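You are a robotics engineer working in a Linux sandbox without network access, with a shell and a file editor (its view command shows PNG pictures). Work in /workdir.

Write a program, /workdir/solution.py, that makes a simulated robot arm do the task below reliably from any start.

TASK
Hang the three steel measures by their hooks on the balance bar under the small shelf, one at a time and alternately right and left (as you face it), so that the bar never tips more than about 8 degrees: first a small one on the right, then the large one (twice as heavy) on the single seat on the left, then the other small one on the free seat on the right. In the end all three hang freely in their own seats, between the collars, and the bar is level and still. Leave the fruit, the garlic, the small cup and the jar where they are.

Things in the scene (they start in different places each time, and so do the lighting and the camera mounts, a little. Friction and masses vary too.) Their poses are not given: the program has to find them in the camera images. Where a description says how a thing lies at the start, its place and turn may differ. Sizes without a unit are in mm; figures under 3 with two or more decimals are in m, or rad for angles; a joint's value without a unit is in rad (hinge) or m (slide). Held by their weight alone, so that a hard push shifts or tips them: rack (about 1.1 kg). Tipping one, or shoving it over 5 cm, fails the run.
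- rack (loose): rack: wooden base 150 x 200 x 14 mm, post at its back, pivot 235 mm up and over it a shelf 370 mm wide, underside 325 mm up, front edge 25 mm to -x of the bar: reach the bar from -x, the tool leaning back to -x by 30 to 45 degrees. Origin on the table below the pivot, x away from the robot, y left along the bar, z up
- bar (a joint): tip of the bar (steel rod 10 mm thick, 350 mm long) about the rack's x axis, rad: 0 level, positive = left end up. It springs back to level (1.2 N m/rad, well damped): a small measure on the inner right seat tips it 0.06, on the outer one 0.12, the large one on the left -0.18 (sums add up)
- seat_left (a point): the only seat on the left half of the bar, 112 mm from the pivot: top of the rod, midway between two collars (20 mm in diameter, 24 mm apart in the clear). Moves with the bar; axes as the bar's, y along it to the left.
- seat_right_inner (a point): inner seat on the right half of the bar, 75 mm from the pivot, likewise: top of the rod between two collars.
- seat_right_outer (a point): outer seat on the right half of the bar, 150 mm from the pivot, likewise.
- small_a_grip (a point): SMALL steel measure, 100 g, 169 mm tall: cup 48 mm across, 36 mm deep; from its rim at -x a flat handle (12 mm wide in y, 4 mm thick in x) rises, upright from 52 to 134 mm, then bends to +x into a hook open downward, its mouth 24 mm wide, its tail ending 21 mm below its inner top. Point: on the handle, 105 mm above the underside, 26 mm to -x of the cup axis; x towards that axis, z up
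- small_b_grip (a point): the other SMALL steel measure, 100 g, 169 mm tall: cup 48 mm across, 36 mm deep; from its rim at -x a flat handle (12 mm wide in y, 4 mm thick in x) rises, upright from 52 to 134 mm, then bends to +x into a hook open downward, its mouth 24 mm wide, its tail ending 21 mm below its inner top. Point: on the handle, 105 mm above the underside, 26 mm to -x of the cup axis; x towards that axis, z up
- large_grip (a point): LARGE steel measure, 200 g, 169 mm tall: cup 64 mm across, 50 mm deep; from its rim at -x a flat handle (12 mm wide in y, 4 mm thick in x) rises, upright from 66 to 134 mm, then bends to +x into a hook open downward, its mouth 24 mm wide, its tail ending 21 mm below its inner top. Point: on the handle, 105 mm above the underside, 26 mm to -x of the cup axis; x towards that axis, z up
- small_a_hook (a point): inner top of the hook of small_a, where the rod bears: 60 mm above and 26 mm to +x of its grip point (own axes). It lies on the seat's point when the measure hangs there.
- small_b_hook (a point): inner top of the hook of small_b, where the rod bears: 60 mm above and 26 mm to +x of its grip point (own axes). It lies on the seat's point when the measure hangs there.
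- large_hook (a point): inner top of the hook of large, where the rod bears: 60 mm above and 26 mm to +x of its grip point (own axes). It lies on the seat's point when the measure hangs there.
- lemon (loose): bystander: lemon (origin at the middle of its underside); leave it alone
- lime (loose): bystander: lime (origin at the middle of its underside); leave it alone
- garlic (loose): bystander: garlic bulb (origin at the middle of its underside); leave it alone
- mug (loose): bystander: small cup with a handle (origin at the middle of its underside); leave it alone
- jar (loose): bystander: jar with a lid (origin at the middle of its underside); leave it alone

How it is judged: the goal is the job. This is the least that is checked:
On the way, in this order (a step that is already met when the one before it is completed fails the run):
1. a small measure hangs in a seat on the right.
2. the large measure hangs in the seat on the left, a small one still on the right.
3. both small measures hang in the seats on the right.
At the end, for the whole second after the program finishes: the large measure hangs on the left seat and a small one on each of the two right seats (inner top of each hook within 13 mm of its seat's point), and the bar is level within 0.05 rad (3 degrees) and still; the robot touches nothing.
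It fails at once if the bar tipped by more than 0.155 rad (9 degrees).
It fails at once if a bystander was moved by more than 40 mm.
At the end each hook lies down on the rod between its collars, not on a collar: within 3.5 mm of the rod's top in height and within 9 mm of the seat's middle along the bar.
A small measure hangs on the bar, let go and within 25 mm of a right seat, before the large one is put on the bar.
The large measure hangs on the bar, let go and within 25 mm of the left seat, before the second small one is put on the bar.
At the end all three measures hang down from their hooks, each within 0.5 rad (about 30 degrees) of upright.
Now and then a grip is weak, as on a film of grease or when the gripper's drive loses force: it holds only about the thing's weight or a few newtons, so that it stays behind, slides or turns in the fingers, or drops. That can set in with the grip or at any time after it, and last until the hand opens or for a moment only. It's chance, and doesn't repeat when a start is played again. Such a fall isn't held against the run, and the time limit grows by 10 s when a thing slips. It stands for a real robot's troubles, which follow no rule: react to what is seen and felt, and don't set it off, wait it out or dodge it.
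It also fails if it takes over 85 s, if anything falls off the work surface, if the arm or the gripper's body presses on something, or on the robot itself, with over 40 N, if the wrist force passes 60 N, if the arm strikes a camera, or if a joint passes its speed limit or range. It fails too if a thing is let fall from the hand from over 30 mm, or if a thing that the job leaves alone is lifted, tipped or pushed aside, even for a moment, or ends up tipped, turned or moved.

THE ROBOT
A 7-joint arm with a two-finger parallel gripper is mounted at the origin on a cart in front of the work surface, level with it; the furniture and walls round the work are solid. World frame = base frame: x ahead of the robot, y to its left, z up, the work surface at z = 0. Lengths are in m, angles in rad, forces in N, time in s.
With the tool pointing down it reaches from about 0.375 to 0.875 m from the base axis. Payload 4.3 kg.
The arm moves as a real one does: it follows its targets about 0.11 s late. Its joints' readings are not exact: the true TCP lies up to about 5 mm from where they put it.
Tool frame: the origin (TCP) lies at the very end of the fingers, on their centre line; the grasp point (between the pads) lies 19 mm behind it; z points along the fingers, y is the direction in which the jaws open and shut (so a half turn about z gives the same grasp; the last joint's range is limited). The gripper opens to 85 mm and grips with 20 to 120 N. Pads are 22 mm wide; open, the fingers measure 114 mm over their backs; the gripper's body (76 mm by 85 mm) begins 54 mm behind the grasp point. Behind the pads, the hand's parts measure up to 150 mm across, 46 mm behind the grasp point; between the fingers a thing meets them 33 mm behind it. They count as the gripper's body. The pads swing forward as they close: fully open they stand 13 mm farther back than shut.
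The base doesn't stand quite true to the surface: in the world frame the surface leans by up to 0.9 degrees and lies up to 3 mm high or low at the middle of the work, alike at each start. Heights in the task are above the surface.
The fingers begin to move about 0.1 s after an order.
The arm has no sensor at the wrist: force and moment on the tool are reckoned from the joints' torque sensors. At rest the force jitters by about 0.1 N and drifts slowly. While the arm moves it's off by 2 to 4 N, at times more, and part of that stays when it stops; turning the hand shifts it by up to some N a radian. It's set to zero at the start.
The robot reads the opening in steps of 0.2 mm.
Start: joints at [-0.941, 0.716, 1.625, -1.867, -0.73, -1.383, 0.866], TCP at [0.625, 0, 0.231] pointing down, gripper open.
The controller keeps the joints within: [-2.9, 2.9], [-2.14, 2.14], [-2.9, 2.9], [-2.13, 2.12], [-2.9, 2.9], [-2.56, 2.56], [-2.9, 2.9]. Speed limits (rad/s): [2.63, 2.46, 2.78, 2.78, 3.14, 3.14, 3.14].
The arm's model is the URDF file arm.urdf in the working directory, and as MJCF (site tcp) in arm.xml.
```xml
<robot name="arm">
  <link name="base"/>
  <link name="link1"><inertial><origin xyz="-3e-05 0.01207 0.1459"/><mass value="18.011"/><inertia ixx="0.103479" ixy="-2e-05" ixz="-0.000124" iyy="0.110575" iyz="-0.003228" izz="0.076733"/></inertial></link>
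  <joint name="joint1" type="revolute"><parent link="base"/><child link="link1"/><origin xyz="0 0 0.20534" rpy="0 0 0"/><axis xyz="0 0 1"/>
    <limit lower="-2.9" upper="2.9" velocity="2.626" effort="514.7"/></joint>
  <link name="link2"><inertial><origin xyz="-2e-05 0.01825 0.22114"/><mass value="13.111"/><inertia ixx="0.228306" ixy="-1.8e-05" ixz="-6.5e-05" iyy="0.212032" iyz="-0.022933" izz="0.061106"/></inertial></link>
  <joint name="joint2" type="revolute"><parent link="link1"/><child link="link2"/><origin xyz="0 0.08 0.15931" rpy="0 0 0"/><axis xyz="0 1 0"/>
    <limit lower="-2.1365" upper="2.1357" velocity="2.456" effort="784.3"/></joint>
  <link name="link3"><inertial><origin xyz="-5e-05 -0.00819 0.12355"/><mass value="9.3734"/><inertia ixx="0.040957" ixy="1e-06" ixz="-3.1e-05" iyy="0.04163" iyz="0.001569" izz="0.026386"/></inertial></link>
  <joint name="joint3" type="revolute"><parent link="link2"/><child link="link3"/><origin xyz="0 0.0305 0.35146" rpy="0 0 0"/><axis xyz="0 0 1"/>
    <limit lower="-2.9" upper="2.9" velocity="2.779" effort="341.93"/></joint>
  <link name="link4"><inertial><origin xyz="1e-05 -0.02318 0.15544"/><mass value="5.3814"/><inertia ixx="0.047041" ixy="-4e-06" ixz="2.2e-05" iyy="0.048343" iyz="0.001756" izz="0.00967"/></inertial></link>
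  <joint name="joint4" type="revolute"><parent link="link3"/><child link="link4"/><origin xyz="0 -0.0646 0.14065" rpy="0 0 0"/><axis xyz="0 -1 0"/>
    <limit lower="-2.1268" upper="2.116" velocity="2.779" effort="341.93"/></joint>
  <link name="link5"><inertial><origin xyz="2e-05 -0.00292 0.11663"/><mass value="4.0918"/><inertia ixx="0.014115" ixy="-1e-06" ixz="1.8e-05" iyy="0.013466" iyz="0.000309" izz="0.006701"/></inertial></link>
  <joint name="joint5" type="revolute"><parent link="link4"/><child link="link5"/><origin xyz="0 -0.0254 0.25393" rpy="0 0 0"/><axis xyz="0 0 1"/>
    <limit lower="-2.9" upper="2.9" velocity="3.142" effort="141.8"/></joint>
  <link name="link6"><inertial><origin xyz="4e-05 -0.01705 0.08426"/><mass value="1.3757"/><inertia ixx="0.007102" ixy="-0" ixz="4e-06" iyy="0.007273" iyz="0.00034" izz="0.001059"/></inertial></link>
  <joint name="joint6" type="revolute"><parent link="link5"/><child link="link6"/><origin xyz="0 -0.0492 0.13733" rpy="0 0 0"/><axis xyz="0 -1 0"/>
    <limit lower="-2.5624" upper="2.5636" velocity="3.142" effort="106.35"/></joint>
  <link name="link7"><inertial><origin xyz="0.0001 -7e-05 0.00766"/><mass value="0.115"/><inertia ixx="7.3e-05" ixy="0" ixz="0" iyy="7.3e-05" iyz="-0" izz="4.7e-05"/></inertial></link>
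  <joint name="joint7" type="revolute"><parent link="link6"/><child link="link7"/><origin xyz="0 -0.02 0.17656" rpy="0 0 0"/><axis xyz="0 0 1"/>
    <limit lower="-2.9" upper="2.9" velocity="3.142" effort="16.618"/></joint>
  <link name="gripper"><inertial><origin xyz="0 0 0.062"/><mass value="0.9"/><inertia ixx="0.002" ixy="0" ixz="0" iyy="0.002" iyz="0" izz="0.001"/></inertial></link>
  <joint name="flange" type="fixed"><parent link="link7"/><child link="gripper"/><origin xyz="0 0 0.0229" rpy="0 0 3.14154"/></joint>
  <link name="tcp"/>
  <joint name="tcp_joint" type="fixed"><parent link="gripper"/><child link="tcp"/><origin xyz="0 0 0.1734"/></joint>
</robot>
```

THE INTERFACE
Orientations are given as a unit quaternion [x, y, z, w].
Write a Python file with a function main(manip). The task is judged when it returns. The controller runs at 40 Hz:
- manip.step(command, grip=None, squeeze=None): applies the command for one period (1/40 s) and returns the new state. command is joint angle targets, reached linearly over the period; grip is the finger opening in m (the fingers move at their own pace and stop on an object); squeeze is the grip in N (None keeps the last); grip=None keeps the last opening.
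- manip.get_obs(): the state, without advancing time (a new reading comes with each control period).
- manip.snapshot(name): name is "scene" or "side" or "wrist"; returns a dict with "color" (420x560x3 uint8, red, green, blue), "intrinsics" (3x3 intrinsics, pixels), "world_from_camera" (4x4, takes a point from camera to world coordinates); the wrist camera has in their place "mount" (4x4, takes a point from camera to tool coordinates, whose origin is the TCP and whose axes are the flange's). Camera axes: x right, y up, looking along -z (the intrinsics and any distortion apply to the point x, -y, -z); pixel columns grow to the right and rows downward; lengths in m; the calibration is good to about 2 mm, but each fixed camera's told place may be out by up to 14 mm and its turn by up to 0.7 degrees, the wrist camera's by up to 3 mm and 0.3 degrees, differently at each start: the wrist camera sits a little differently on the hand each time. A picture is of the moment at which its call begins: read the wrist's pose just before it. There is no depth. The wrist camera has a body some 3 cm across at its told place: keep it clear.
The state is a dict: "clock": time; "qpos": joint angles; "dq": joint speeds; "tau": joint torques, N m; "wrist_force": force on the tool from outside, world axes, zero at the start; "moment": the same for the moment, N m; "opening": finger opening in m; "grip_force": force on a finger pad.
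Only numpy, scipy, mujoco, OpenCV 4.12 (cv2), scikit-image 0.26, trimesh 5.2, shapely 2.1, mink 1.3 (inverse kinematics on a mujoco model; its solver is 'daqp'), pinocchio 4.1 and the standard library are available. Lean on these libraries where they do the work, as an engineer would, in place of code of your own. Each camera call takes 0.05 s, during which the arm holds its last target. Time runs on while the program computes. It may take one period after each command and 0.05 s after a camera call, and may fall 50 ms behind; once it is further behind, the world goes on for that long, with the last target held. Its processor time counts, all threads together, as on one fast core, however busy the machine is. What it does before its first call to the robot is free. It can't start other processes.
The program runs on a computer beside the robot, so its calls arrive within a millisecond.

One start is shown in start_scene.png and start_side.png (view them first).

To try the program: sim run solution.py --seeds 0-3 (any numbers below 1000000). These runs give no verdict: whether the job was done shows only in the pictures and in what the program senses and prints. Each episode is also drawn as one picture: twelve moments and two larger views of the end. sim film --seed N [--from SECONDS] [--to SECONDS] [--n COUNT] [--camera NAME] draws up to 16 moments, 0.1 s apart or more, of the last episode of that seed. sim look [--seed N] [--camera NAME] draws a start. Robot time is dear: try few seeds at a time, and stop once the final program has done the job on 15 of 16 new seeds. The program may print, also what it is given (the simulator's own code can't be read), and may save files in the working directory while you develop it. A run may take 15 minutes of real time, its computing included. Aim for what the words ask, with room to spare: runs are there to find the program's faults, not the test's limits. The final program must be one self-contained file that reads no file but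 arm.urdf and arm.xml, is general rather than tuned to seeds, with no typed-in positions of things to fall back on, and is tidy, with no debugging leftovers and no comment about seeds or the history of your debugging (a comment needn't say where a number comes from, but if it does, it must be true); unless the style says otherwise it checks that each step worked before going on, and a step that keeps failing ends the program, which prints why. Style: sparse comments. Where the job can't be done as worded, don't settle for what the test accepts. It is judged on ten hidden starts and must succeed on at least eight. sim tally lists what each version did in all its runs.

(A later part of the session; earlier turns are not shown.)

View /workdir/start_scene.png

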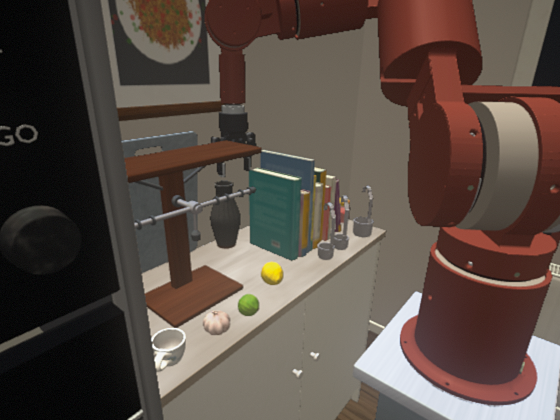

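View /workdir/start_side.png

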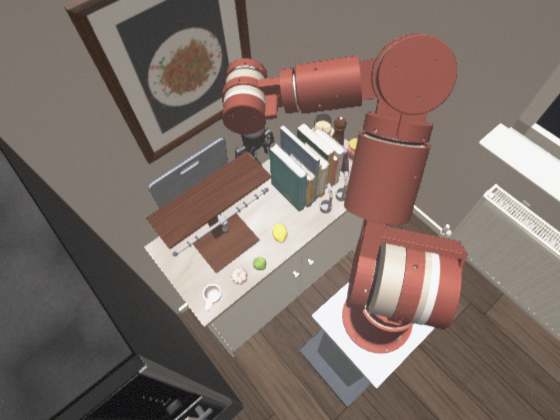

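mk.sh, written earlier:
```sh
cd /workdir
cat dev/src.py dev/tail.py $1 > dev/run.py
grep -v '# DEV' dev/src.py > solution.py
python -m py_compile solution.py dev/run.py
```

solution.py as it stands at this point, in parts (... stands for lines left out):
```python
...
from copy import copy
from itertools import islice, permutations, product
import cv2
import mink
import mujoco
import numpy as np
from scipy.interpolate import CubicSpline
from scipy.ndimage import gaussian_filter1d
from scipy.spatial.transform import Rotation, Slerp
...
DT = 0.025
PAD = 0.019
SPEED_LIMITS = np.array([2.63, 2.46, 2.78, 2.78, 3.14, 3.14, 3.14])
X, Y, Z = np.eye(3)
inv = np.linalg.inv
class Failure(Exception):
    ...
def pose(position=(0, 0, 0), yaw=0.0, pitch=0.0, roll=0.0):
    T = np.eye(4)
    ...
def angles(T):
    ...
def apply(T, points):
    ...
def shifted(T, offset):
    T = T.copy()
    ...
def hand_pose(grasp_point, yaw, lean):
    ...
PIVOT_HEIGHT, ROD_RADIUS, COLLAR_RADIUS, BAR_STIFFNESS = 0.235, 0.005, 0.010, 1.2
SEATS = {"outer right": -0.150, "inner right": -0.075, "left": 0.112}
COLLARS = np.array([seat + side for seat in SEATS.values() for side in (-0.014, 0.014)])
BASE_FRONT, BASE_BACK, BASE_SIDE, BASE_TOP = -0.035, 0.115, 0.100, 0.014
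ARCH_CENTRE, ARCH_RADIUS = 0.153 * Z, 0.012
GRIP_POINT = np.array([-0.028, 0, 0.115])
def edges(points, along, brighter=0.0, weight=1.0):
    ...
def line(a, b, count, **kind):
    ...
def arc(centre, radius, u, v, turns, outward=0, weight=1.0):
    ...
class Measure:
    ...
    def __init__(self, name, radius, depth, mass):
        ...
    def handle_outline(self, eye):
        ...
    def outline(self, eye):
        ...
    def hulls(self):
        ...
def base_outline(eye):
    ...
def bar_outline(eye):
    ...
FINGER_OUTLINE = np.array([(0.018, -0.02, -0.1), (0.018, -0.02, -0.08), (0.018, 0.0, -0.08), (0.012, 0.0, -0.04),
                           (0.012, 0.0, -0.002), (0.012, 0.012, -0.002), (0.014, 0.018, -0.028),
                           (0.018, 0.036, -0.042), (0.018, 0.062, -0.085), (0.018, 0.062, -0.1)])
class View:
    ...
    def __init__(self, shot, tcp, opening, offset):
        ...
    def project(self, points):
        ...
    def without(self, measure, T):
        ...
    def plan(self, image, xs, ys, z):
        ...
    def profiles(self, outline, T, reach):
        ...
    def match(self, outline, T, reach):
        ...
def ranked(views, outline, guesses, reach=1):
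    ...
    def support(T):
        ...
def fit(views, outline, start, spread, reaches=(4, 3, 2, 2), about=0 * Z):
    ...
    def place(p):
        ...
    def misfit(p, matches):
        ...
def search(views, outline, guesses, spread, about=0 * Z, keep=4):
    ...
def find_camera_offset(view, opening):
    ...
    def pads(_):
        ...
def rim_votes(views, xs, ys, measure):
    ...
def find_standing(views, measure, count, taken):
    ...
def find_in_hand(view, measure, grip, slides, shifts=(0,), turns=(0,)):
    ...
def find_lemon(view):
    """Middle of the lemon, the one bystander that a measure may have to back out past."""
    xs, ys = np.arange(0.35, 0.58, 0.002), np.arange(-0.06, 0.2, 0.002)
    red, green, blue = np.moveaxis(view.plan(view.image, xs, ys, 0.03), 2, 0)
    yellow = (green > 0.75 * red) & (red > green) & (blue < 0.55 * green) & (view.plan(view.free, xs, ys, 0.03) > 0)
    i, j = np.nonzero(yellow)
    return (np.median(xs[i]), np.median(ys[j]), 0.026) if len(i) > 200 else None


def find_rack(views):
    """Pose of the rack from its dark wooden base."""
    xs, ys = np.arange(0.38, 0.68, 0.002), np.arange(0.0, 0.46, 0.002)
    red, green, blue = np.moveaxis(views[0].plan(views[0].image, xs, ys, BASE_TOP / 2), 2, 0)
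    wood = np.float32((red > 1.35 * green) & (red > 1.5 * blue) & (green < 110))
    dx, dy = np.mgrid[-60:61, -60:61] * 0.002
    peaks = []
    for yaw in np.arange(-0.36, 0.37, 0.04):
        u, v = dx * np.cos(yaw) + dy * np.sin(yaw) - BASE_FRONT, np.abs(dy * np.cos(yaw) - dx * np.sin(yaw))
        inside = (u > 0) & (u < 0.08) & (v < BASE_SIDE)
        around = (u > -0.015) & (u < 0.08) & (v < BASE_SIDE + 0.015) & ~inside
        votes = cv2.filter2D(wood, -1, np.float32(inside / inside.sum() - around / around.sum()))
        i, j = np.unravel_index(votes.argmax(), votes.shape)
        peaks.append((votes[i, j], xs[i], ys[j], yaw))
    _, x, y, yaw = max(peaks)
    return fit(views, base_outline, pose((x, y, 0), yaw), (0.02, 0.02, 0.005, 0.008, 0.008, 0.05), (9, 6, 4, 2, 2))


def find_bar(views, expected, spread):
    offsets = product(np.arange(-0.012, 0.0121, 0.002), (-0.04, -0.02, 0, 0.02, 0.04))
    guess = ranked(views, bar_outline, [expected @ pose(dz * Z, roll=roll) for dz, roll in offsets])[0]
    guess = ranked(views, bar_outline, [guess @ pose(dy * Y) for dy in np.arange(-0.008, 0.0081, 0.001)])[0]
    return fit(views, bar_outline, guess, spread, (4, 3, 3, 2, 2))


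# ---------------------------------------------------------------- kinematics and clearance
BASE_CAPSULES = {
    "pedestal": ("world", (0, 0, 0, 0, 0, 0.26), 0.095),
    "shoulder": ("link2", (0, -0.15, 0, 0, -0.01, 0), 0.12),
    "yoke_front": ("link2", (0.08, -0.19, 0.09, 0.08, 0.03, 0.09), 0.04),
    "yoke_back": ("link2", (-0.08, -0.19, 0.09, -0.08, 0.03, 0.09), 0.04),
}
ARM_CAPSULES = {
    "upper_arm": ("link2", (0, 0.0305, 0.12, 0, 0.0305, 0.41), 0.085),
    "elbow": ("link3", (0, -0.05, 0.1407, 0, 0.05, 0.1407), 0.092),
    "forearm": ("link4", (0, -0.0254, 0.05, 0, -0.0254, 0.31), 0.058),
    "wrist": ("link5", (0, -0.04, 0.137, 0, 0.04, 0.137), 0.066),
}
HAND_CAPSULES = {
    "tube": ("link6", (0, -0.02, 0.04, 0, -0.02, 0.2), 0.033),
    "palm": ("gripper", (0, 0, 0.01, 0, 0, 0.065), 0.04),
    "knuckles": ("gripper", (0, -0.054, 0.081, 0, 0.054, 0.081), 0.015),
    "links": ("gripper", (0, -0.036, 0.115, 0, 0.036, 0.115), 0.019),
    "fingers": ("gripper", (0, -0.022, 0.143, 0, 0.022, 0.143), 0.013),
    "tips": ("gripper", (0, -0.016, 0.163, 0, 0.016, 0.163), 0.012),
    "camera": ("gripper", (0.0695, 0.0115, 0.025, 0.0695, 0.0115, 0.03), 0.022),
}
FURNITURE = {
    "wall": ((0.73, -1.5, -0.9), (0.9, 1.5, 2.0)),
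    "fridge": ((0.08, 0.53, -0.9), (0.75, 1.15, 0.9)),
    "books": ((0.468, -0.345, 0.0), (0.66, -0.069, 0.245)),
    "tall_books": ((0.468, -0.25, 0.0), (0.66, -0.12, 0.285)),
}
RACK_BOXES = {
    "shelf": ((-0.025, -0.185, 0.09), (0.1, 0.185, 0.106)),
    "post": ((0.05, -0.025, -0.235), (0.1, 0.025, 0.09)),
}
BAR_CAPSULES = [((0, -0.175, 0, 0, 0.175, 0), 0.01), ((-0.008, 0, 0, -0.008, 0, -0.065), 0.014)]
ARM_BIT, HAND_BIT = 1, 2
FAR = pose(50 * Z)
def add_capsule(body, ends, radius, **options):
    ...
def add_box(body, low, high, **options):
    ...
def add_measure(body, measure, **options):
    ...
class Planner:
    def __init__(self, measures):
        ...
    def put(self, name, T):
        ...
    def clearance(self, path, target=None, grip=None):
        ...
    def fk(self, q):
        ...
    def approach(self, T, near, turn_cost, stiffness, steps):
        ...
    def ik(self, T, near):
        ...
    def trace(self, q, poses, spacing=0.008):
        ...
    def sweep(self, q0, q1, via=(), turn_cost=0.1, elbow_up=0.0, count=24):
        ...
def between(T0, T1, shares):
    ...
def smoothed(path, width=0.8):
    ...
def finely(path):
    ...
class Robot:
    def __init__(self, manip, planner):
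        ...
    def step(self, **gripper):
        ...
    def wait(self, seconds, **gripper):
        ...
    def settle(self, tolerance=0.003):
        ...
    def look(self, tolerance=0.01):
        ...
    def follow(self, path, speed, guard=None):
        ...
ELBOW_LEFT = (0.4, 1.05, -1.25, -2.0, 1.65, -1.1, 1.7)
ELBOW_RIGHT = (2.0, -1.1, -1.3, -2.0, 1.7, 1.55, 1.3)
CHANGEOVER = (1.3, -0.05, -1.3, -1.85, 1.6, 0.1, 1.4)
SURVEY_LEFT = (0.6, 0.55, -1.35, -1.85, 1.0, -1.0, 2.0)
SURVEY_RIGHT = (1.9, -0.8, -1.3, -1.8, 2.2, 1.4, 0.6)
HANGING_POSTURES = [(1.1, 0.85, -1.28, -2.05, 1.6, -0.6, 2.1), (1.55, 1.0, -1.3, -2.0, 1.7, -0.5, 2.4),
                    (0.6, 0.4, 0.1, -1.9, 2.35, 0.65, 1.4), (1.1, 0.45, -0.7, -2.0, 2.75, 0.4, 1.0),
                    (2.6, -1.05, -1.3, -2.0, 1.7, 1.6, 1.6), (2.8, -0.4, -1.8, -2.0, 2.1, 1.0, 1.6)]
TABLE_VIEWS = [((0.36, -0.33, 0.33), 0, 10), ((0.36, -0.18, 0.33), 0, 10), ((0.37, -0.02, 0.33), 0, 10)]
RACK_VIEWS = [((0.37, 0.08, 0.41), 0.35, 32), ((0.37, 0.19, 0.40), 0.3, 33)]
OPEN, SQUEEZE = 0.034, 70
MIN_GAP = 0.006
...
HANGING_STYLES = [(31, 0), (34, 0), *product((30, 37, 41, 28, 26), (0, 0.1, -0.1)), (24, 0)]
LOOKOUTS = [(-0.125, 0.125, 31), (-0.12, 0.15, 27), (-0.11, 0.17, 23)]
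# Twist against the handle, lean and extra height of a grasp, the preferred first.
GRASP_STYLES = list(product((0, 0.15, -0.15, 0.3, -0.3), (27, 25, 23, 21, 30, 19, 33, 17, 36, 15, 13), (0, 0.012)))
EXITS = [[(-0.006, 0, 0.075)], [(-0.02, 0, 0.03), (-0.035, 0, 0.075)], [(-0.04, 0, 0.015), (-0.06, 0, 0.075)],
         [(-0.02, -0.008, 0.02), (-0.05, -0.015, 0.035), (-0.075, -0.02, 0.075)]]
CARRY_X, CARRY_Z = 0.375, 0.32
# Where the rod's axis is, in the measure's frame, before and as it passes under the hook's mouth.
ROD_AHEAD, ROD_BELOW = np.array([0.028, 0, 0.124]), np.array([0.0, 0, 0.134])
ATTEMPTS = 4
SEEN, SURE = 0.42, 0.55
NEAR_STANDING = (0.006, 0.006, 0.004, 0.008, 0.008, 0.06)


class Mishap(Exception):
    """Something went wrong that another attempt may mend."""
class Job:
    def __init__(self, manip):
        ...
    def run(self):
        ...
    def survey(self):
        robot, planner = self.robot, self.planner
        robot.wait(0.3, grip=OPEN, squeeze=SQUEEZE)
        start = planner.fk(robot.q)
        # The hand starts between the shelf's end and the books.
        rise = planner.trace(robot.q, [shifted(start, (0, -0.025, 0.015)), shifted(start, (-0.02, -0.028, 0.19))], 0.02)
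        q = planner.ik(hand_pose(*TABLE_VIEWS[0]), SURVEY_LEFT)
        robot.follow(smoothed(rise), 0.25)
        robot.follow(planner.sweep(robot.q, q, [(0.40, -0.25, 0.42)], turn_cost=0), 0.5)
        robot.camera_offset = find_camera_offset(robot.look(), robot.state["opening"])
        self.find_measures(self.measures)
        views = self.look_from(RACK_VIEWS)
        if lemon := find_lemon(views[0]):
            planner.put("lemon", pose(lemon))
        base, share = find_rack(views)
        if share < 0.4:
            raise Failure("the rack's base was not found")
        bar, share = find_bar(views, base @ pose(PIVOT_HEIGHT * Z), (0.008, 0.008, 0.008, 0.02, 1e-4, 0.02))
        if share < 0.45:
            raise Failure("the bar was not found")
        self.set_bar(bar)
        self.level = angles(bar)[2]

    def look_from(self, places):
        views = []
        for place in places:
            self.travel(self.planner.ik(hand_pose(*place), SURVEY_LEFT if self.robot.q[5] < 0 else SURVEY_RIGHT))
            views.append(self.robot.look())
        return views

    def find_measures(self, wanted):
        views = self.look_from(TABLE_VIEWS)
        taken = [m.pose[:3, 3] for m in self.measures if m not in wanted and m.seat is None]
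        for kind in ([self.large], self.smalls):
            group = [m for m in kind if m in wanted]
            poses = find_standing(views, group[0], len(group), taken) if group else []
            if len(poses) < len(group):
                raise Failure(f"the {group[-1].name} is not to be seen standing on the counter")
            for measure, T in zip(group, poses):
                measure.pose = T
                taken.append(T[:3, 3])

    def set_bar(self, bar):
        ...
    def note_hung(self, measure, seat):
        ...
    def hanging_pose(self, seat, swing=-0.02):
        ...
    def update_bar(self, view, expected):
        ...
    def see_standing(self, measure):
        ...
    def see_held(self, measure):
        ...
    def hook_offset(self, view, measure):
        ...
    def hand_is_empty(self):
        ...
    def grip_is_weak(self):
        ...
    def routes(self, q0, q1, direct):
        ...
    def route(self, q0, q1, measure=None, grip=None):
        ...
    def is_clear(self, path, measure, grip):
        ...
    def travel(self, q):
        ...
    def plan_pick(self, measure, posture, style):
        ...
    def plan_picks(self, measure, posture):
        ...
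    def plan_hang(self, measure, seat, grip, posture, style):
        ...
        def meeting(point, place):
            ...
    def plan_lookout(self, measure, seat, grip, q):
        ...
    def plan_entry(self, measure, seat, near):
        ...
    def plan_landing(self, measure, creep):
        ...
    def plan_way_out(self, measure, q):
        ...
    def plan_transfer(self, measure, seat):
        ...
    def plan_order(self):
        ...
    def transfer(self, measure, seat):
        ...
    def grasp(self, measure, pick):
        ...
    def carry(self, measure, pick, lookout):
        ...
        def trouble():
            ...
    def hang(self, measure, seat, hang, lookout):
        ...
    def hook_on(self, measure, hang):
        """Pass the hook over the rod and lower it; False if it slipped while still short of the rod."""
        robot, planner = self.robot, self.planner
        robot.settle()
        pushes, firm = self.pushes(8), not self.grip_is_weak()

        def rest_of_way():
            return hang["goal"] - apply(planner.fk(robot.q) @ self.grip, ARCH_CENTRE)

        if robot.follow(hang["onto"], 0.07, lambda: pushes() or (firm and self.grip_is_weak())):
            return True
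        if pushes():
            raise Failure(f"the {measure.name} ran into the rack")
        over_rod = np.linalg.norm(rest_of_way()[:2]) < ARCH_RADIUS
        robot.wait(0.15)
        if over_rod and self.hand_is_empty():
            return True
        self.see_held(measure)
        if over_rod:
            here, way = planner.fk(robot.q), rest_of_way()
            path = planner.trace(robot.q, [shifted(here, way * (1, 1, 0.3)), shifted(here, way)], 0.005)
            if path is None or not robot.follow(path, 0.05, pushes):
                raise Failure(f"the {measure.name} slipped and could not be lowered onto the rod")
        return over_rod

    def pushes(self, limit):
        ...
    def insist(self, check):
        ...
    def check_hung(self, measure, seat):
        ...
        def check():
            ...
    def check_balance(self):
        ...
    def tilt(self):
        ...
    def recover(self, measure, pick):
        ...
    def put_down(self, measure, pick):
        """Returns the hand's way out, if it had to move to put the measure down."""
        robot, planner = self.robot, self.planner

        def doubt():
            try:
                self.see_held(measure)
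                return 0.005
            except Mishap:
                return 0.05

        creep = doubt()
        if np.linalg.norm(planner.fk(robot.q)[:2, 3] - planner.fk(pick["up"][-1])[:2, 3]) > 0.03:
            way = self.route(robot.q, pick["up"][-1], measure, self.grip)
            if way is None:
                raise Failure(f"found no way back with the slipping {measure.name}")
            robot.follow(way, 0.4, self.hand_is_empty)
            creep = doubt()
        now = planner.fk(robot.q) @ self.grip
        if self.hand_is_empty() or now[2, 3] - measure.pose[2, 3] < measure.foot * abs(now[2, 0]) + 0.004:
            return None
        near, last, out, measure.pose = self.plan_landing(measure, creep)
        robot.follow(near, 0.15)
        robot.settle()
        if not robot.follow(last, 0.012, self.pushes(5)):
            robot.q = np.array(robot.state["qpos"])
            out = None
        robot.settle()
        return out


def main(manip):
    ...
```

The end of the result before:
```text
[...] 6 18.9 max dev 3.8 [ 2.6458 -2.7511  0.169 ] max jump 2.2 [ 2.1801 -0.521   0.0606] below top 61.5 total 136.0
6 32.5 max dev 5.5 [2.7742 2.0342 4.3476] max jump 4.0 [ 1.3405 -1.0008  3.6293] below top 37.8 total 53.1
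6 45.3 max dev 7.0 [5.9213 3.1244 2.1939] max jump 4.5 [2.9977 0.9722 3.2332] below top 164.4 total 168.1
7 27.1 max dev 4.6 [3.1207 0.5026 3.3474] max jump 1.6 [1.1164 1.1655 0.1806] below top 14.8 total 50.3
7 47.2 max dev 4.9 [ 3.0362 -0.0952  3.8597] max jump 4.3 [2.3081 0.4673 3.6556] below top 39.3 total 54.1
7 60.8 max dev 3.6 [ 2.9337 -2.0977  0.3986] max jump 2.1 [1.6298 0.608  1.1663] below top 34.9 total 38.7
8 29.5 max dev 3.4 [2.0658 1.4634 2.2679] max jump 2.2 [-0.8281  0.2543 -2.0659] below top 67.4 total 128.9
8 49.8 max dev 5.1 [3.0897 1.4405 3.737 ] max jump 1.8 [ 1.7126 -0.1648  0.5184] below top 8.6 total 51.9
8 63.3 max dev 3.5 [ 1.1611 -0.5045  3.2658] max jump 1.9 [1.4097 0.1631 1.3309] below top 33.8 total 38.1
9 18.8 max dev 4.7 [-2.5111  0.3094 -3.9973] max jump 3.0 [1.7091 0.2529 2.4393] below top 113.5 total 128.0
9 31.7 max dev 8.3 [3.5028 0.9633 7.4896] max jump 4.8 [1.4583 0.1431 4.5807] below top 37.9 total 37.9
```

```bash
cd /workdir && sed -i 's/self.pushes(8), not/self.pushes(15), not/; s/self.pushes(5))/self.pushes(8))/; s/^ATTEMPTS = 4/ATTEMPTS = 6/' dev/src.py && grep -n "pushes(" dev/src.py && sh dev/mk.sh && sed -n '/^class Job/,$p' solution.py | sed -n '/ doing/,$p'
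```

```text
1024:        pushes, firm = self.pushes(15), not self.grip_is_weak()
1029:        if robot.follow(hang["onto"], 0.07, lambda: pushes() or (firm and self.grip_is_weak())):
1031:        if pushes():
1045:    def pushes(self, limit):
1128:        if not robot.follow(last, 0.012, self.pushes(8)):
    # ------------------------------------------------------------ doing

    def transfer(self, measure, seat):
        for _ in range(ATTEMPTS):
            if (plan := self.plan_transfer(measure, seat)) is None:
                raise Failure(f"the arm can't take the {measure.name} to the {seat} seat")
            pick, hang, lookout = plan
            try:
                pick = self.grasp(measure, pick)
                self.carry(measure, pick, lookout)
                self.hang(measure, seat, hang, lookout)
                return self.check_hung(measure, seat)
            except Mishap as mishap:
                print(f"{measure.name}: {mishap}; trying again")
                self.recover(measure, pick)
        raise Failure(f"the {measure.name} could not be hung in {ATTEMPTS} attempts")

    def grasp(self, measure, pick):
        robot = self.robot
        self.travel(pick["down"][0])
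        self.see_standing(measure)
        twist, lean, higher = pick["style"]
        styles = [(twist, lean + change, higher) for change in (0, -1, 1, -2, -3)]
        pick = next(filter(None, (self.plan_pick(measure, pick["down"][-1], style) for style in styles)), None)
        if pick is None:
            raise Mishap("the planned grasp is out of reach")
        robot.follow(smoothed(np.vstack([robot.q, pick["down"][2:]])), 0.15)
        robot.settle()
        robot.wait(0.35, grip=0.0)
        view = robot.look()
        self.grip = inv(view.tcp) @ measure.pose
        seen, share = find_in_hand(view, measure, self.grip, (0,), np.arange(-0.005, 0.0051, 0.001))
        if share < SEEN or not 0.008 < robot.state["opening"] < 0.014:
            raise Mishap("the fingers missed the handle")
        self.grip = seen
        return pick

    def carry(self, measure, pick, lookout):
        robot = self.robot
        way = self.route(pick["up"][-1], lookout, measure, self.grip)
        if way is None:
            raise Mishap("the way to the bar is blocked")
        held = not self.grip_is_weak() and robot.follow(pick["up"][:3], 0.08, self.grip_is_weak)
        if not held or self.see_held(measure)[1] > 0.003:
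            raise Mishap("the grip is weak")

        def trouble():
            low = (self.planner.fk(robot.q) @ self.grip)[2, 3] < measure.pose[2, 3] + 0.075
            return self.hand_is_empty() or (low and self.grip_is_weak())

        if not robot.follow(smoothed(np.vstack([pick["up"][2:-1], way])), 0.4, trouble):
            raise Mishap("the grip gave way")

    def hang(self, measure, seat, hang, lookout):
        robot, planner = self.robot, self.planner
        self.update_bar(self.see_held(measure)[0], self.bar)
        for _ in range(3):
            if (hang := self.plan_entry(measure, seat, hang["onto"][-1])) is None:
                break
            robot.follow(hang["entry"], 0.3)
            if self.see_held(measure)[1] < 0.003 and self.hook_on(measure, hang):
                robot.settle()
                robot.wait(0.45, grip=OPEN)
                self.grip = None
                back = planner.sweep(hang["away"][-1], lookout, count=8)
                robot.follow(smoothed(np.vstack([robot.q, hang["away"][1:-1], back])), 0.3)
                return
            robot.follow(smoothed(np.vstack([robot.q, hang["entry"][-2::-1]])), 0.2)
            self.see_held(measure)
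        raise Mishap("it has slid in the fingers")

    def hook_on(self, measure, hang):
        """Pass the hook over the rod and lower it; False if it slipped while still short of the rod."""
        robot, planner = self.robot, self.planner
        robot.settle()
        pushes, firm = self.pushes(15), not self.grip_is_weak()

        def rest_of_way():
            return hang["goal"] - apply(planner.fk(robot.q) @ self.grip, ARCH_CENTRE)

        if robot.follow(hang["onto"], 0.07, lambda: pushes() or (firm and self.grip_is_weak())):
            return True
        if pushes():
            raise Failure(f"the {measure.name} ran into the rack")
        over_rod = np.linalg.norm(rest_of_way()[:2]) < ARCH_RADIUS
        robot.wait(0.15)
        if over_rod and self.hand_is_empty():
            return True
        self.see_held(measure)
        if over_rod:
            here, way = planner.fk(robot.q), rest_of_way()
            path = planner.trace(robot.q, [shifted(here, way * (1, 1, 0.3)), shifted(here, way)], 0.005)
            if path is None or not robot.follow(path, 0.05, pushes):
                raise Failure(f"the {measure.name} slipped and could not be lowered onto the rod")
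        return over_rod

    def pushes(self, limit):
        """A guard that trips when the force on the tool departs from its present reading."""
        rest = np.array(self.robot.state["wrist_force"])
        return lambda: np.linalg.norm(self.robot.state["wrist_force"] - rest) > limit

    def insist(self, check):
        """Give a check three tries, since the bar and the measures may still be moving."""
        for _ in range(2):
            try:
                return check()
            except Failure:
                self.robot.wait(0.5)
        return check()

    def check_hung(self, measure, seat):
        before = self.bar
        tilt = self.note_hung(measure, seat)
        expected = self.bar

        def check():
            view = self.robot.look()
            self.update_bar(view, expected)
            if not 0.5 < angles(inv(before) @ self.bar)[2] / tilt < 1.6:
                raise Failure(f"the bar did not tip under the {measure.name}")
            _, along, up = self.hook_offset(view, measure)
            if abs(along) > 0.009 or abs(up) > 0.006:
                raise Failure(f"the hook of the {measure.name} is not down between the collars of the {seat} seat")
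            print(f"The {measure.name} hangs in the {seat} seat, {1000 * abs(along):.0f} mm from its middle; "
                  f"the bar tips {np.degrees(self.tilt()):.1f} degrees.")

        self.insist(check)

    def check_balance(self):
        tilts = []
        for pause in (1.5, 0.2, 0.3):
            self.robot.wait(pause)
            self.update_bar(self.robot.look(), self.bar)
            tilts.append(self.tilt())
        if np.abs(tilts).max() > 0.05 or np.ptp(tilts) > 0.008:
            raise Failure("all three measures hang, but the bar is not level and still")

    def tilt(self):
        return angles(self.bar)[2] - self.level

    def recover(self, measure, pick):
        """Stand the measure back in its place if it is still in the hand, otherwise look for it."""
        robot = self.robot
        robot.wait(0.15)
        if self.grip is not None:
            out = None if self.hand_is_empty() else self.put_down(measure, pick)
            if self.hand_is_empty():
                measure.pose = None
            robot.wait(0.5, grip=OPEN)
            self.grip = None
            if out is not None or (out := self.plan_way_out(measure, robot.q)) is not None:
                robot.follow(np.vstack([robot.q, out[1:]]), 0.15)
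        if measure.pose is None:
            self.find_measures([measure])

    def put_down(self, measure, pick):
        """Returns the hand's way out, if it had to move to put the measure down."""
        robot, planner = self.robot, self.planner

        def doubt():
            try:
                self.see_held(measure)
                return 0.005
            except Mishap:
                return 0.05

        creep = doubt()
        if np.linalg.norm(planner.fk(robot.q)[:2, 3] - planner.fk(pick["up"][-1])[:2, 3]) > 0.03:
            way = self.route(robot.q, pick["up"][-1], measure, self.grip)
            if way is None:
                raise Failure(f"found no way back with the slipping {measure.name}")
            robot.follow(way, 0.4, self.hand_is_empty)
            creep = doubt()
        now = planner.fk(robot.q) @ self.grip
        if self.hand_is_empty() or now[2, 3] - measure.pose[2, 3] < measure.foot * abs(now[2, 0]) + 0.004:
            return None
        near, last, out, measure.pose = self.plan_landing(measure, creep)
        robot.follow(near, 0.15)
        robot.settle()
        if not robot.follow(last, 0.012, self.pushes(8)):
            robot.q = np.array(robot.state["qpos"])
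            out = None
        robot.settle()
        return out


def main(manip):
    try:
        Job(manip).run()
        print("All three measures hang in their seats and the bar is level and still.")
    except Failure as failure:
        print("Stopped:", failure)
```

```bash
cd /workdir && md5sum solution.py && sim run solution.py --seeds 300-303 | grep -v drawn
```

```text
ed5bd91a7be6f802cbd7d4e815542557  solution.py
seed 300: ran (53.08 s, 0.76 s of it while the program computed)
  peaks (forces smoothed over 0.04 s; joint_speed as a share of its limit): {'wrist_N': 14.73, 'joint_speed': 0.58}
  printed:
    The small measure 2 hangs in the outer right seat, 5 mm from its middle; the bar tips 6.3 degrees.
    The large measure hangs in the left seat, 1 mm from its middle; the bar tips -3.3 degrees.
    small measure 1: the grip is weak; trying again
    The small measure 1 hangs in the inner right seat, 0 mm from its middle; the bar tips -0.0 degrees.
    All three measures hang in their seats and the bar is level and still.
seed 301: ran (10.28 s, 0.23 s of it while the program computed)
  peaks (forces smoothed over 0.04 s; joint_speed as a share of its limit): {'wrist_N': 2.71, 'joint_speed': 0.57}
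  printed:
    Stopped: the rack's base was not found
seed 302: ran (10.25 s, 0.2 s of it while the program computed)
  peaks (forces smoothed over 0.04 s; joint_speed as a share of its limit): {'wrist_N': 2.71, 'joint_speed': 0.57}
  printed:
    Stopped: the rack's base was not found
seed 303: ran (48.82 s, 0.82 s of it while the program computed)
  peaks (forces smoothed over 0.04 s; joint_speed as a share of its limit): {'wrist_N': 10.03, 'joint_speed': 0.61}
  printed:
    The small measure 2 hangs in the outer right seat, 5 mm from its middle; the bar tips 7.0 degrees.
    The large measure hangs in the left seat, 0 mm from its middle; the bar tips -3.0 degrees.
    The small measure 1 hangs in the inner right seat, 1 mm from its middle; the bar tips 0.3 degrees.
    All three measures hang in their seats and the bar is level and still.
4 run
```

View /workdir/pics/film_28_301.png

```bash
cd /workdir && ls -t pics | head -5; cat > dev/surv.py <<'E'

def _run(self):
    self.survey();self.plan_order()
Job.run=_run
E
sh dev/mk.sh dev/surv.py; sim run dev/run.py --seeds 301-302 | cut -c1-200
```

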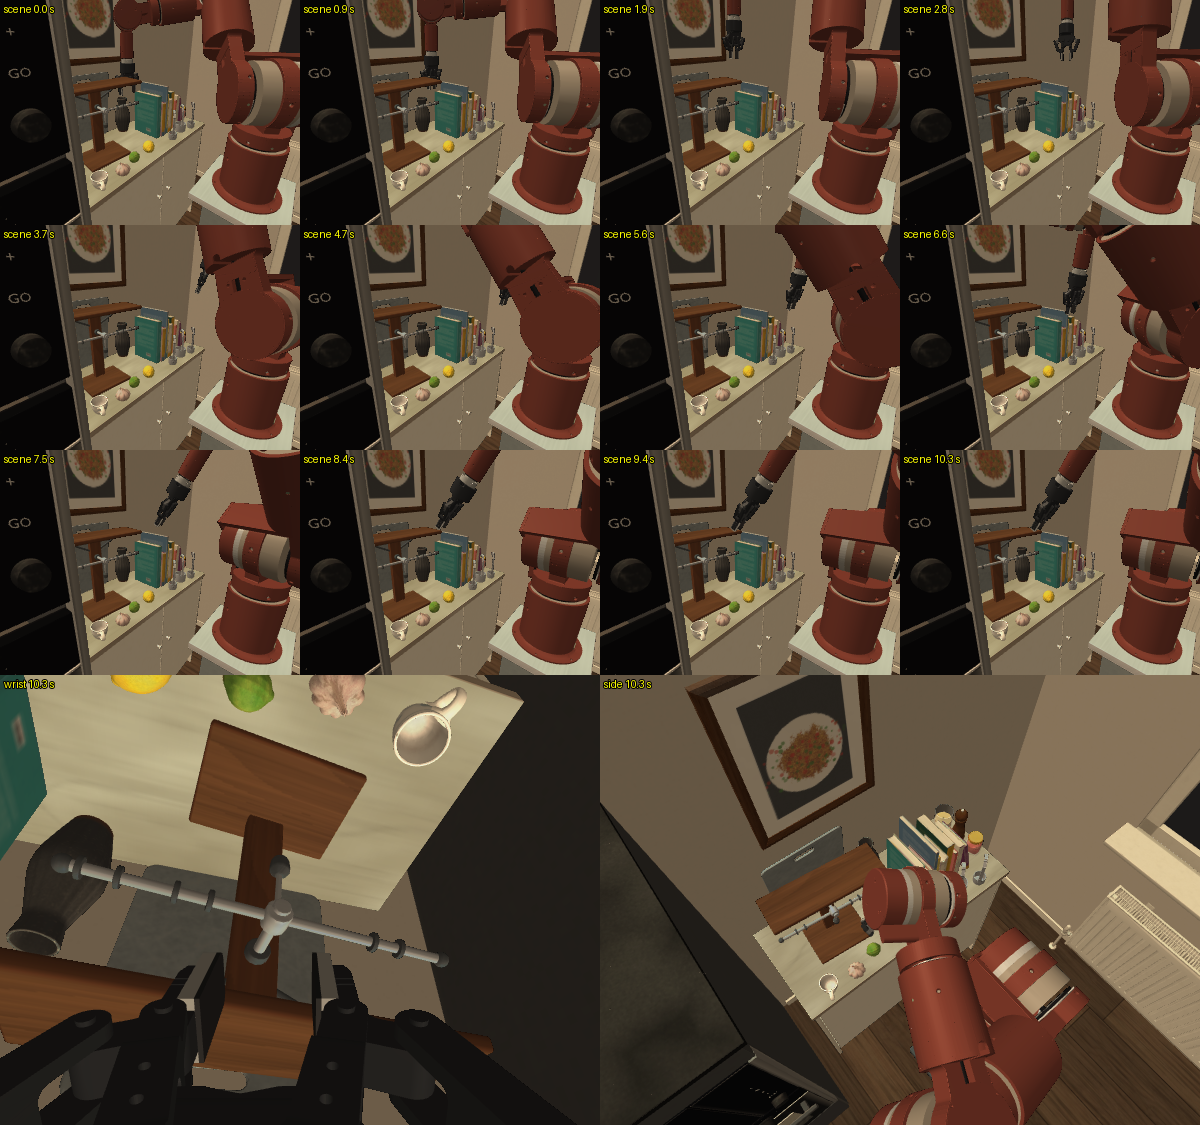

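```text
film_28_303.png
film_28_302.png
film_28_301.png
film_28_300.png
film_24_200.png
seed 301: ran (10.75 s, 0.7 s of it while the program computed)
  peaks (forces smoothed over 0.04 s; joint_speed as a share of its limit): {'wrist_N': 2.71, 'joint_speed': 0.57}
  printed:
      4.5 pads [-0.0009 -0.0008  0.     -0.0001  0.0003  0.0005] 1.0
      6.8 standing large measure [ 0.4332 -0.2432  0.0048 -0.709 ] 0.78 0.27 0.34
      7.0 standing small measure 1 [ 0.4133 -0.1298  0.0037 -0.847 ] 0.73 [ 0.41   -0.3289  0.0053 -0.8247] 0.80 0.25 0.28
      9.0 lemon (np.float64(0.43200000000000005), np.float64(0.06000000000000011), 0.026)
      9.0 base [ 0.5237  0.2292 -0.002  -0.0828  0.005  -0.0022] 0.8157894736842105
      9.1 bar [ 0.5233  0.2276  0.2405 -0.0743  0.0048  0.016 ] 0.8289473684210527 rel [-0.0015 -0.0021  0.2424  0.0085 -0.0002  0.0182]
      9.2 plan small measure 2 outer right pick (0, 23, 0) [ 0.73  1.34 -1.39 -2.1   1.68 -0.94  2.56] hang (31, 0) [ 1.03  0.91 -1.14 -2.03  1.63 -0.59  2.11]
      9.3 plan large measure left pick (0, 27, 0) [ 2.02 -1.16 -1.37 -2.08  1.55  1.61  1.7 ] hang (31, 0) [ 0.61  0.46  0.1  -1.87  2.3   0.56  1.44]
      9.4 plan small measure 1 inner right pick (0, 27, 0) [ 0.12  1.19 -1.26 -2.01  1.82 -0.92  1.93] hang (31, 0) [ 1.25  0.96 -1.17 -1.94  1.41 -0.56  2.54]
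    All three measures hang in their seats and the bar is level and still.
      9.4 end
    low force []
    saved 11
seed 302: ran (10.3 s, 0.25 s of it while the program computed)
  peaks (forces smoothed over 0.04 s; joint_speed as a share of its limit): {'wrist_N': 2.71, 'joint_speed': 0.57}
  printed:
      4.5 pads [-0.0024 -0.0001  0.     -0.0002  0.0004  0.0001] 1.0
      6.8 standing large measure [ 0.4233 -0.2903  0.0054 -0.5759] 0.80 0.34 0.12
      7.0 standing small measure 1 [ 0.4216 -0.1386  0.0059 -0.7404] 0.75 [ 0.4207 -0.41    0.0036 -0.3711] 0.75 0.27 0.30
      8.9 lemon (np.float64(0.43400000000000005), np.float64(0.07200000000000012), 0.026)
      9.0 base [ 0.5683  0.306  -0.0001  0.3693 -0.0004 -0.0002] 0.05263157894736842
    Stopped: the rack's base was not found
      9.0 end
    low force []
    saved 10
seed 301 drawn, picture: /workdir/pics/film_30_301.png
seed 302 drawn, picture: /workdir/pics/film_30_302.png
2 run
```

```bash
cd /workdir && cat > dev/t16.py <<'E'
import sys;sys.path.insert(0,'.')
import pickle,numpy as np,cv2,glob
import solution as S
pl=S.Planner([])
xs,ys=np.arange(0.38,0.68,0.002),np.arange(0.0,0.46,0.002)
rows=[]
for n in (10,11,9,8,7,6):
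    d=pickle.load(open(f'dev/ep/{n}.pkl','rb'));row=[]
    for i in (4,5):
        st,sh=d['shots'][i];v=S.View(sh,pl.fk(st['qpos']),st['opening'],0)
        im=v.plan(v.image,xs,ys,.007);r,g,b=np.moveaxis(im,2,0)
        wood=(r>1.35*g)&(r>1.5*b)&(g<110)
        row+=[np.uint8(im[:,:,::-1]),np.uint8(np.dstack([wood*255]*3))]
    rows.append(np.hstack(row))
cv2.imwrite('dev/t.png',cv2.resize(np.vstack(rows),None,fx=1.3,fy=1.3))
E
python dev/t16.py
```

View /workdir/dev/t.png

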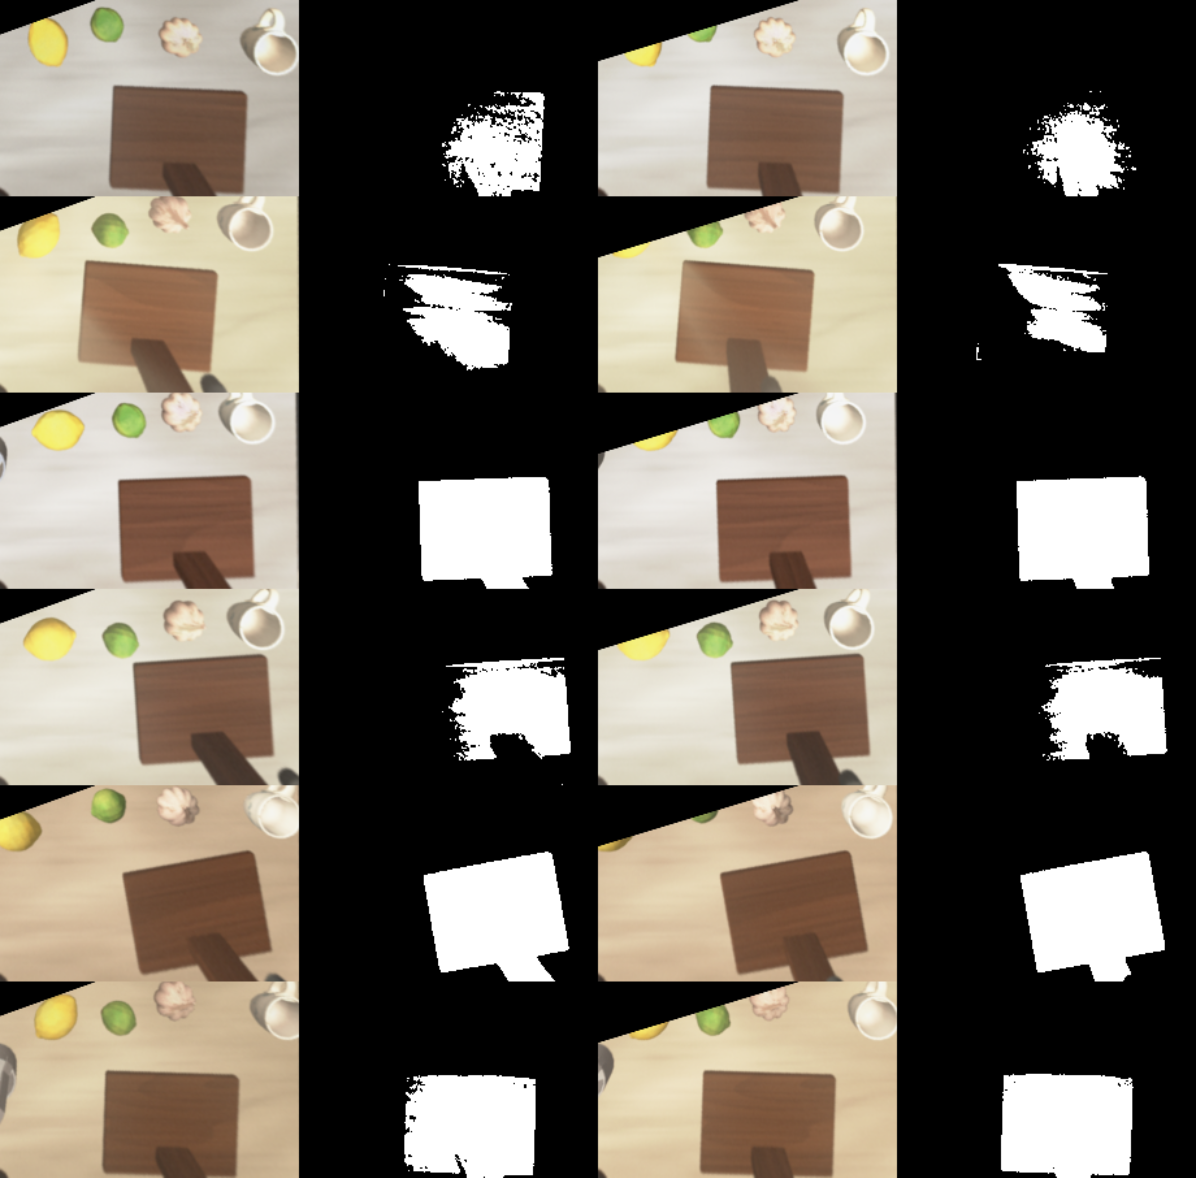

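```bash
cd /workdir && python - <<'E'
p='dev/src.py'; s=open(p).read()
a=s.index('def find_rack(views):');b=s.index('def find_bar(')
s=s[:a]+'''def find_rack(views):
    """Pose of the rack from its wooden base, which is darker than the counter round it."""
    xs, ys = np.arange(0.38, 0.68, 0.002), np.arange(0.0, 0.46, 0.002)
    green = views[0].plan(views[0].image, xs, ys, BASE_TOP / 2)[..., 1]
    in_sight = views[0].plan(views[0].free, xs, ys, BASE_TOP / 2) > 0
    dark = -np.log(np.where(in_sight, green, np.median(green[in_sight])) + 20)
    dx, dy = np.mgrid[-60:61, -60:61] * 0.002
    peaks = []
    for yaw in np.arange(-0.36, 0.37, 0.04):
        u, v = dx * np.cos(yaw) + dy * np.sin(yaw) - BASE_FRONT, np.abs(dy * np.cos(yaw) - dx * np.sin(yaw))
        inside = (u > 0) & (u < 0.08) & (v < BASE_SIDE)
        around = (u > -0.015) & (u < 0.08) & (v < BASE_SIDE + 0.015) & ~inside
        votes = cv2.filter2D(dark, -1, np.float32(inside / inside.sum() - around / around.sum()))
        i, j = np.unravel_index(votes.argmax(), votes.shape)
        peaks.append((votes[i, j], xs[i], ys[j], yaw))
    fits = [fit(views, base_outline, pose((x, y, 0), yaw), (0.02, 0.02, 0.005, 0.008, 0.008, 0.05), (9, 6, 4, 2, 2))
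            for _, x, y, yaw in sorted(peaks)[-3:]]
    return max(fits, key=lambda result: result[1])


'''+s[b:]
open(p,'w').write(s)
E
sh dev/mk.sh; cat > dev/t17.py <<'E'
import sys;sys.path.insert(0,'.')
import pickle,numpy as np,cv2,glob
import solution as S
np.set_printoptions(precision=4,suppress=True,linewidth=200)
pl=S.Planner([]);rng=np.random.default_rng(0)
for n in range(12):
    d=pickle.load(open(f'dev/ep/{n}.pkl','rb'));ref=None;out=[]
    for k in range(7):
        gain,veil,tint=(1,0,1) if k==0 else (rng.uniform(.45,1.3),rng.uniform(0,35),rng.uniform(.88,1.12,3))
        V=[]
        for st,sh in d['shots'][1:6]:
            sh=dict(sh,color=np.uint8(np.clip(sh['color']*gain*tint+veil,0,255)));V.append(S.View(sh,pl.fk(st['qpos']),st['opening'],0))
        base,s1=S.find_rack(V[3:]);bar,s2=S.find_bar(V[3:],base@S.pose(S.PIVOT_HEIGHT*S.Z),(0.008,0.008,0.008,0.02,1e-4,0.02))
        L=S.Measure('l',.032,.05,.2);M=S.Measure('s',.024,.036,.1)
        l=S.find_standing(V[:3],L,1,[]);m=S.find_standing(V[:3],M,2,[T[:3,3] for T in l]);lem=S.find_lemon(V[3])
        if ref is None:ref=bar;lem0=lem
        out.append('%.2f/%.2f/%.1f/%d%d/%s'%(s1,s2,np.linalg.norm(bar[:3,3]-ref[:3,3])*1e3,len(l),len(m),'%d'%(1e3*np.linalg.norm(np.subtract(lem,lem0))) if lem and lem0 else 'X'))
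    print(n,ref[:3,3],*out)
E
python dev/t17.py
```

```text
0 [0.5048 0.2275 0.2428] 0.92/0.78/0.0/12/X 0.92/0.77/0.0/12/X 0.92/0.76/0.3/12/X 0.92/0.76/0.2/12/X 0.91/0.76/0.0/12/X 0.91/0.78/0.0/12/X 0.92/0.77/0.0/12/X
1 [0.5048 0.2275 0.2428] 0.92/0.77/0.0/12/X 0.92/0.78/0.1/12/X 0.92/0.79/0.0/12/X 0.92/0.78/0.1/12/X 0.92/0.75/0.2/12/X 0.92/0.78/0.1/12/X 0.91/0.78/0.1/12/X
2 [0.5058 0.2271 0.2425] 0.87/0.75/0.0/12/0 0.88/0.75/0.0/12/X 0.88/0.74/0.0/12/2 0.88/0.74/0.1/12/X 0.88/0.74/0.0/12/2 0.88/0.75/0.1/12/X 0.89/0.76/0.2/12/X
3 [0.5445 0.2505 0.2415] 0.90/0.84/0.0/12/0 0.89/0.85/0.2/12/X 0.88/0.85/0.2/12/X 0.90/0.83/0.0/12/2 0.90/0.83/0.0/12/X 0.90/0.83/0.0/12/X 0.90/0.83/0.0/12/X
4 [0.5176 0.204  0.2402] 0.89/0.83/0.0/12/0 0.86/0.83/0.0/12/0 0.86/0.82/0.0/12/X 0.88/0.83/0.0/12/0 0.87/0.83/0.0/12/8 0.88/0.83/0.0/12/2 0.89/0.84/0.1/12/14
5 [0.5262 0.3182 0.2412] 0.89/0.82/0.0/12/0 0.89/0.67/1.7/12/X 0.89/0.84/0.1/12/X 0.89/0.66/1.4/12/X 0.89/0.66/1.6/12/0 0.89/0.66/1.5/12/X 0.90/0.85/0.2/12/X
6 [0.5575 0.26   0.2412] 0.82/0.73/0.0/12/0 0.83/0.76/0.1/12/8 0.82/0.72/0.1/12/2 0.82/0.73/0.0/12/X 0.82/0.73/0.2/12/2 0.82/0.73/0.0/12/4 0.82/0.76/0.1/12/X
7 [0.5334 0.2917 0.2422] 0.91/0.84/0.0/12/0 0.91/0.81/0.0/12/20 0.91/0.82/0.0/12/X 0.91/0.83/0.1/12/X 0.91/0.83/0.0/12/14 0.91/0.83/0.1/12/8 0.91/0.83/0.0/12/8
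8 [0.5241 0.3044 0.2417] 0.90/0.81/0.0/12/0 0.90/0.81/0.0/12/X 0.90/0.82/0.0/12/X 0.90/0.81/0.0/12/2 0.90/0.82/0.1/12/X 0.90/0.83/0.1/12/8 0.90/0.82/0.0/12/12
9 [0.5493 0.2828 0.2389] 0.90/0.83/0.0/12/0 0.89/0.84/0.1/12/X 0.84/0.85/0.5/12/X 0.90/0.82/0.0/12/X 0.90/0.83/0.0/12/7 0.90/0.79/0.1/12/0 0.90/0.84/0.0/12/2
10 [0.5539 0.2697 0.2438] 0.81/0.68/0.0/12/0 0.83/0.72/0.3/12/X 0.86/0.69/0.6/12/X 0.81/0.68/0.0/12/4 0.81/0.68/0.0/12/X 0.81/0.67/0.1/12/X 0.81/0.68/0.0/12/0
11 [0.5235 0.2268 0.2405] 0.82/0.83/0.0/12/0 0.83/0.84/0.0/12/12 0.89/0.83/0.1/12/X 0.83/0.84/0.0/12/X 0.83/0.84/0.0/12/X 0.86/0.83/0.0/12/20 0.83/0.84/0.0/12/12
```

```bash
cd /workdir && python - <<'E'
p='dev/src.py'; s=open(p).read()
def rep(a,b):
    global s
    assert s.count(a)==1,(s.count(a),a)
    s=s.replace(a,b)
a=s.index('    yellow = (green > 0.75');b=s.index('def find_rack(')
s=s[:a]+'''    yellow = cv2.GaussianBlur(np.minimum(red, green) - blue, (0, 0), 10)
    i, j = np.unravel_index(yellow.argmax(), yellow.shape)
    return xs[i], ys[j], 0.026


'''+s[b:]
rep('''        self.find_measures(self.measures)
        views = self.look_from(RACK_VIEWS)
        if lemon := find_lemon(views[0]):
            planner.put("lemon", pose(lemon))
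        log("lemon", lemon)  # DEV
''','''        views = self.look_from(TABLE_VIEWS)
        self.find_measures(views, self.measures)
        planner.put("lemon", pose(find_lemon(views[-1])))
        views = self.look_from(RACK_VIEWS)
''')
rep('''    def find_measures(self, wanted):
        views = self.look_from(TABLE_VIEWS)
''','''    def find_measures(self, views, wanted):
''')
rep("self.find_measures([measure])","self.find_measures(self.look_from(TABLE_VIEWS), [measure])")
open(p,'w').write(s)
E
sh dev/mk.sh; sed -i 's/find_lemon(V\[3\])/find_lemon(V[2])/; s/print(n,ref\[:3,3\],/print(n,np.array(lem0),/' dev/t17.py; python dev/t17.py
```

```text
0 [0.426 0.052 0.026] 0.92/0.78/0.0/12/0 0.92/0.77/0.0/12/6 0.92/0.76/0.3/12/4 0.92/0.76/0.2/12/4 0.91/0.76/0.0/12/2 0.91/0.78/0.0/12/0 0.92/0.77/0.0/12/0
1 [0.426 0.052 0.026] 0.92/0.77/0.0/12/0 0.92/0.78/0.1/12/2 0.92/0.79/0.0/12/2 0.92/0.78/0.1/12/0 0.92/0.75/0.2/12/2 0.92/0.78/0.1/12/2 0.91/0.78/0.1/12/0
2 [0.414 0.046 0.026] 0.87/0.75/0.0/12/0 0.88/0.75/0.0/12/0 0.88/0.74/0.0/12/0 0.88/0.74/0.1/12/0 0.88/0.74/0.0/12/0 0.88/0.75/0.1/12/0 0.89/0.76/0.2/12/0
3 [0.416 0.032 0.026] 0.90/0.84/0.0/12/0 0.89/0.85/0.2/12/2 0.88/0.85/0.2/12/2 0.90/0.83/0.0/12/2 0.90/0.83/0.0/12/0 0.90/0.83/0.0/12/0 0.90/0.83/0.0/12/2
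4 [0.42  0.054 0.026] 0.89/0.83/0.0/12/0 0.86/0.83/0.0/12/0 0.86/0.82/0.0/12/0 0.88/0.83/0.0/12/0 0.87/0.83/0.0/12/0 0.88/0.83/0.0/12/0 0.89/0.84/0.1/12/0
5 [0.464 0.094 0.026] 0.89/0.82/0.0/12/0 0.89/0.67/1.7/12/0 0.89/0.84/0.1/12/2 0.89/0.66/1.4/12/0 0.89/0.66/1.6/12/0 0.89/0.66/1.5/12/0 0.90/0.85/0.2/12/2
6 [0.426 0.086 0.026] 0.82/0.73/0.0/12/0 0.83/0.76/0.1/12/0 0.82/0.72/0.1/12/0 0.82/0.73/0.0/12/0 0.82/0.73/0.2/12/0 0.82/0.73/0.0/12/0 0.82/0.76/0.1/12/0
7 [0.438 0.018 0.026] 0.91/0.84/0.0/12/0 0.91/0.81/0.0/12/2 0.91/0.82/0.0/12/0 0.91/0.83/0.1/12/2 0.91/0.83/0.0/12/0 0.91/0.83/0.1/12/2 0.91/0.83/0.0/12/0
8 [0.45  0.076 0.026] 0.90/0.81/0.0/12/0 0.90/0.81/0.0/12/0 0.90/0.82/0.0/12/0 0.90/0.81/0.0/12/2 0.90/0.82/0.1/12/2 0.90/0.83/0.1/12/0 0.90/0.82/0.0/12/0
9 [0.426 0.09  0.026] 0.90/0.83/0.0/12/0 0.89/0.84/0.1/12/2 0.84/0.85/0.5/12/2 0.90/0.82/0.0/12/0 0.90/0.83/0.0/12/0 0.90/0.79/0.1/12/0 0.90/0.84/0.0/12/0
10 [0.434 0.072 0.026] 0.81/0.68/0.0/12/0 0.83/0.72/0.3/12/2 0.86/0.69/0.6/12/0 0.81/0.68/0.0/12/0 0.81/0.68/0.0/12/0 0.81/0.67/0.1/12/0 0.81/0.68/0.0/12/0
11 [0.434 0.064 0.026] 0.82/0.83/0.0/12/0 0.83/0.84/0.0/12/2 0.89/0.83/0.1/12/2 0.83/0.84/0.0/12/0 0.83/0.84/0.0/12/2 0.86/0.83/0.0/12/4 0.83/0.84/0.0/12/0
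```

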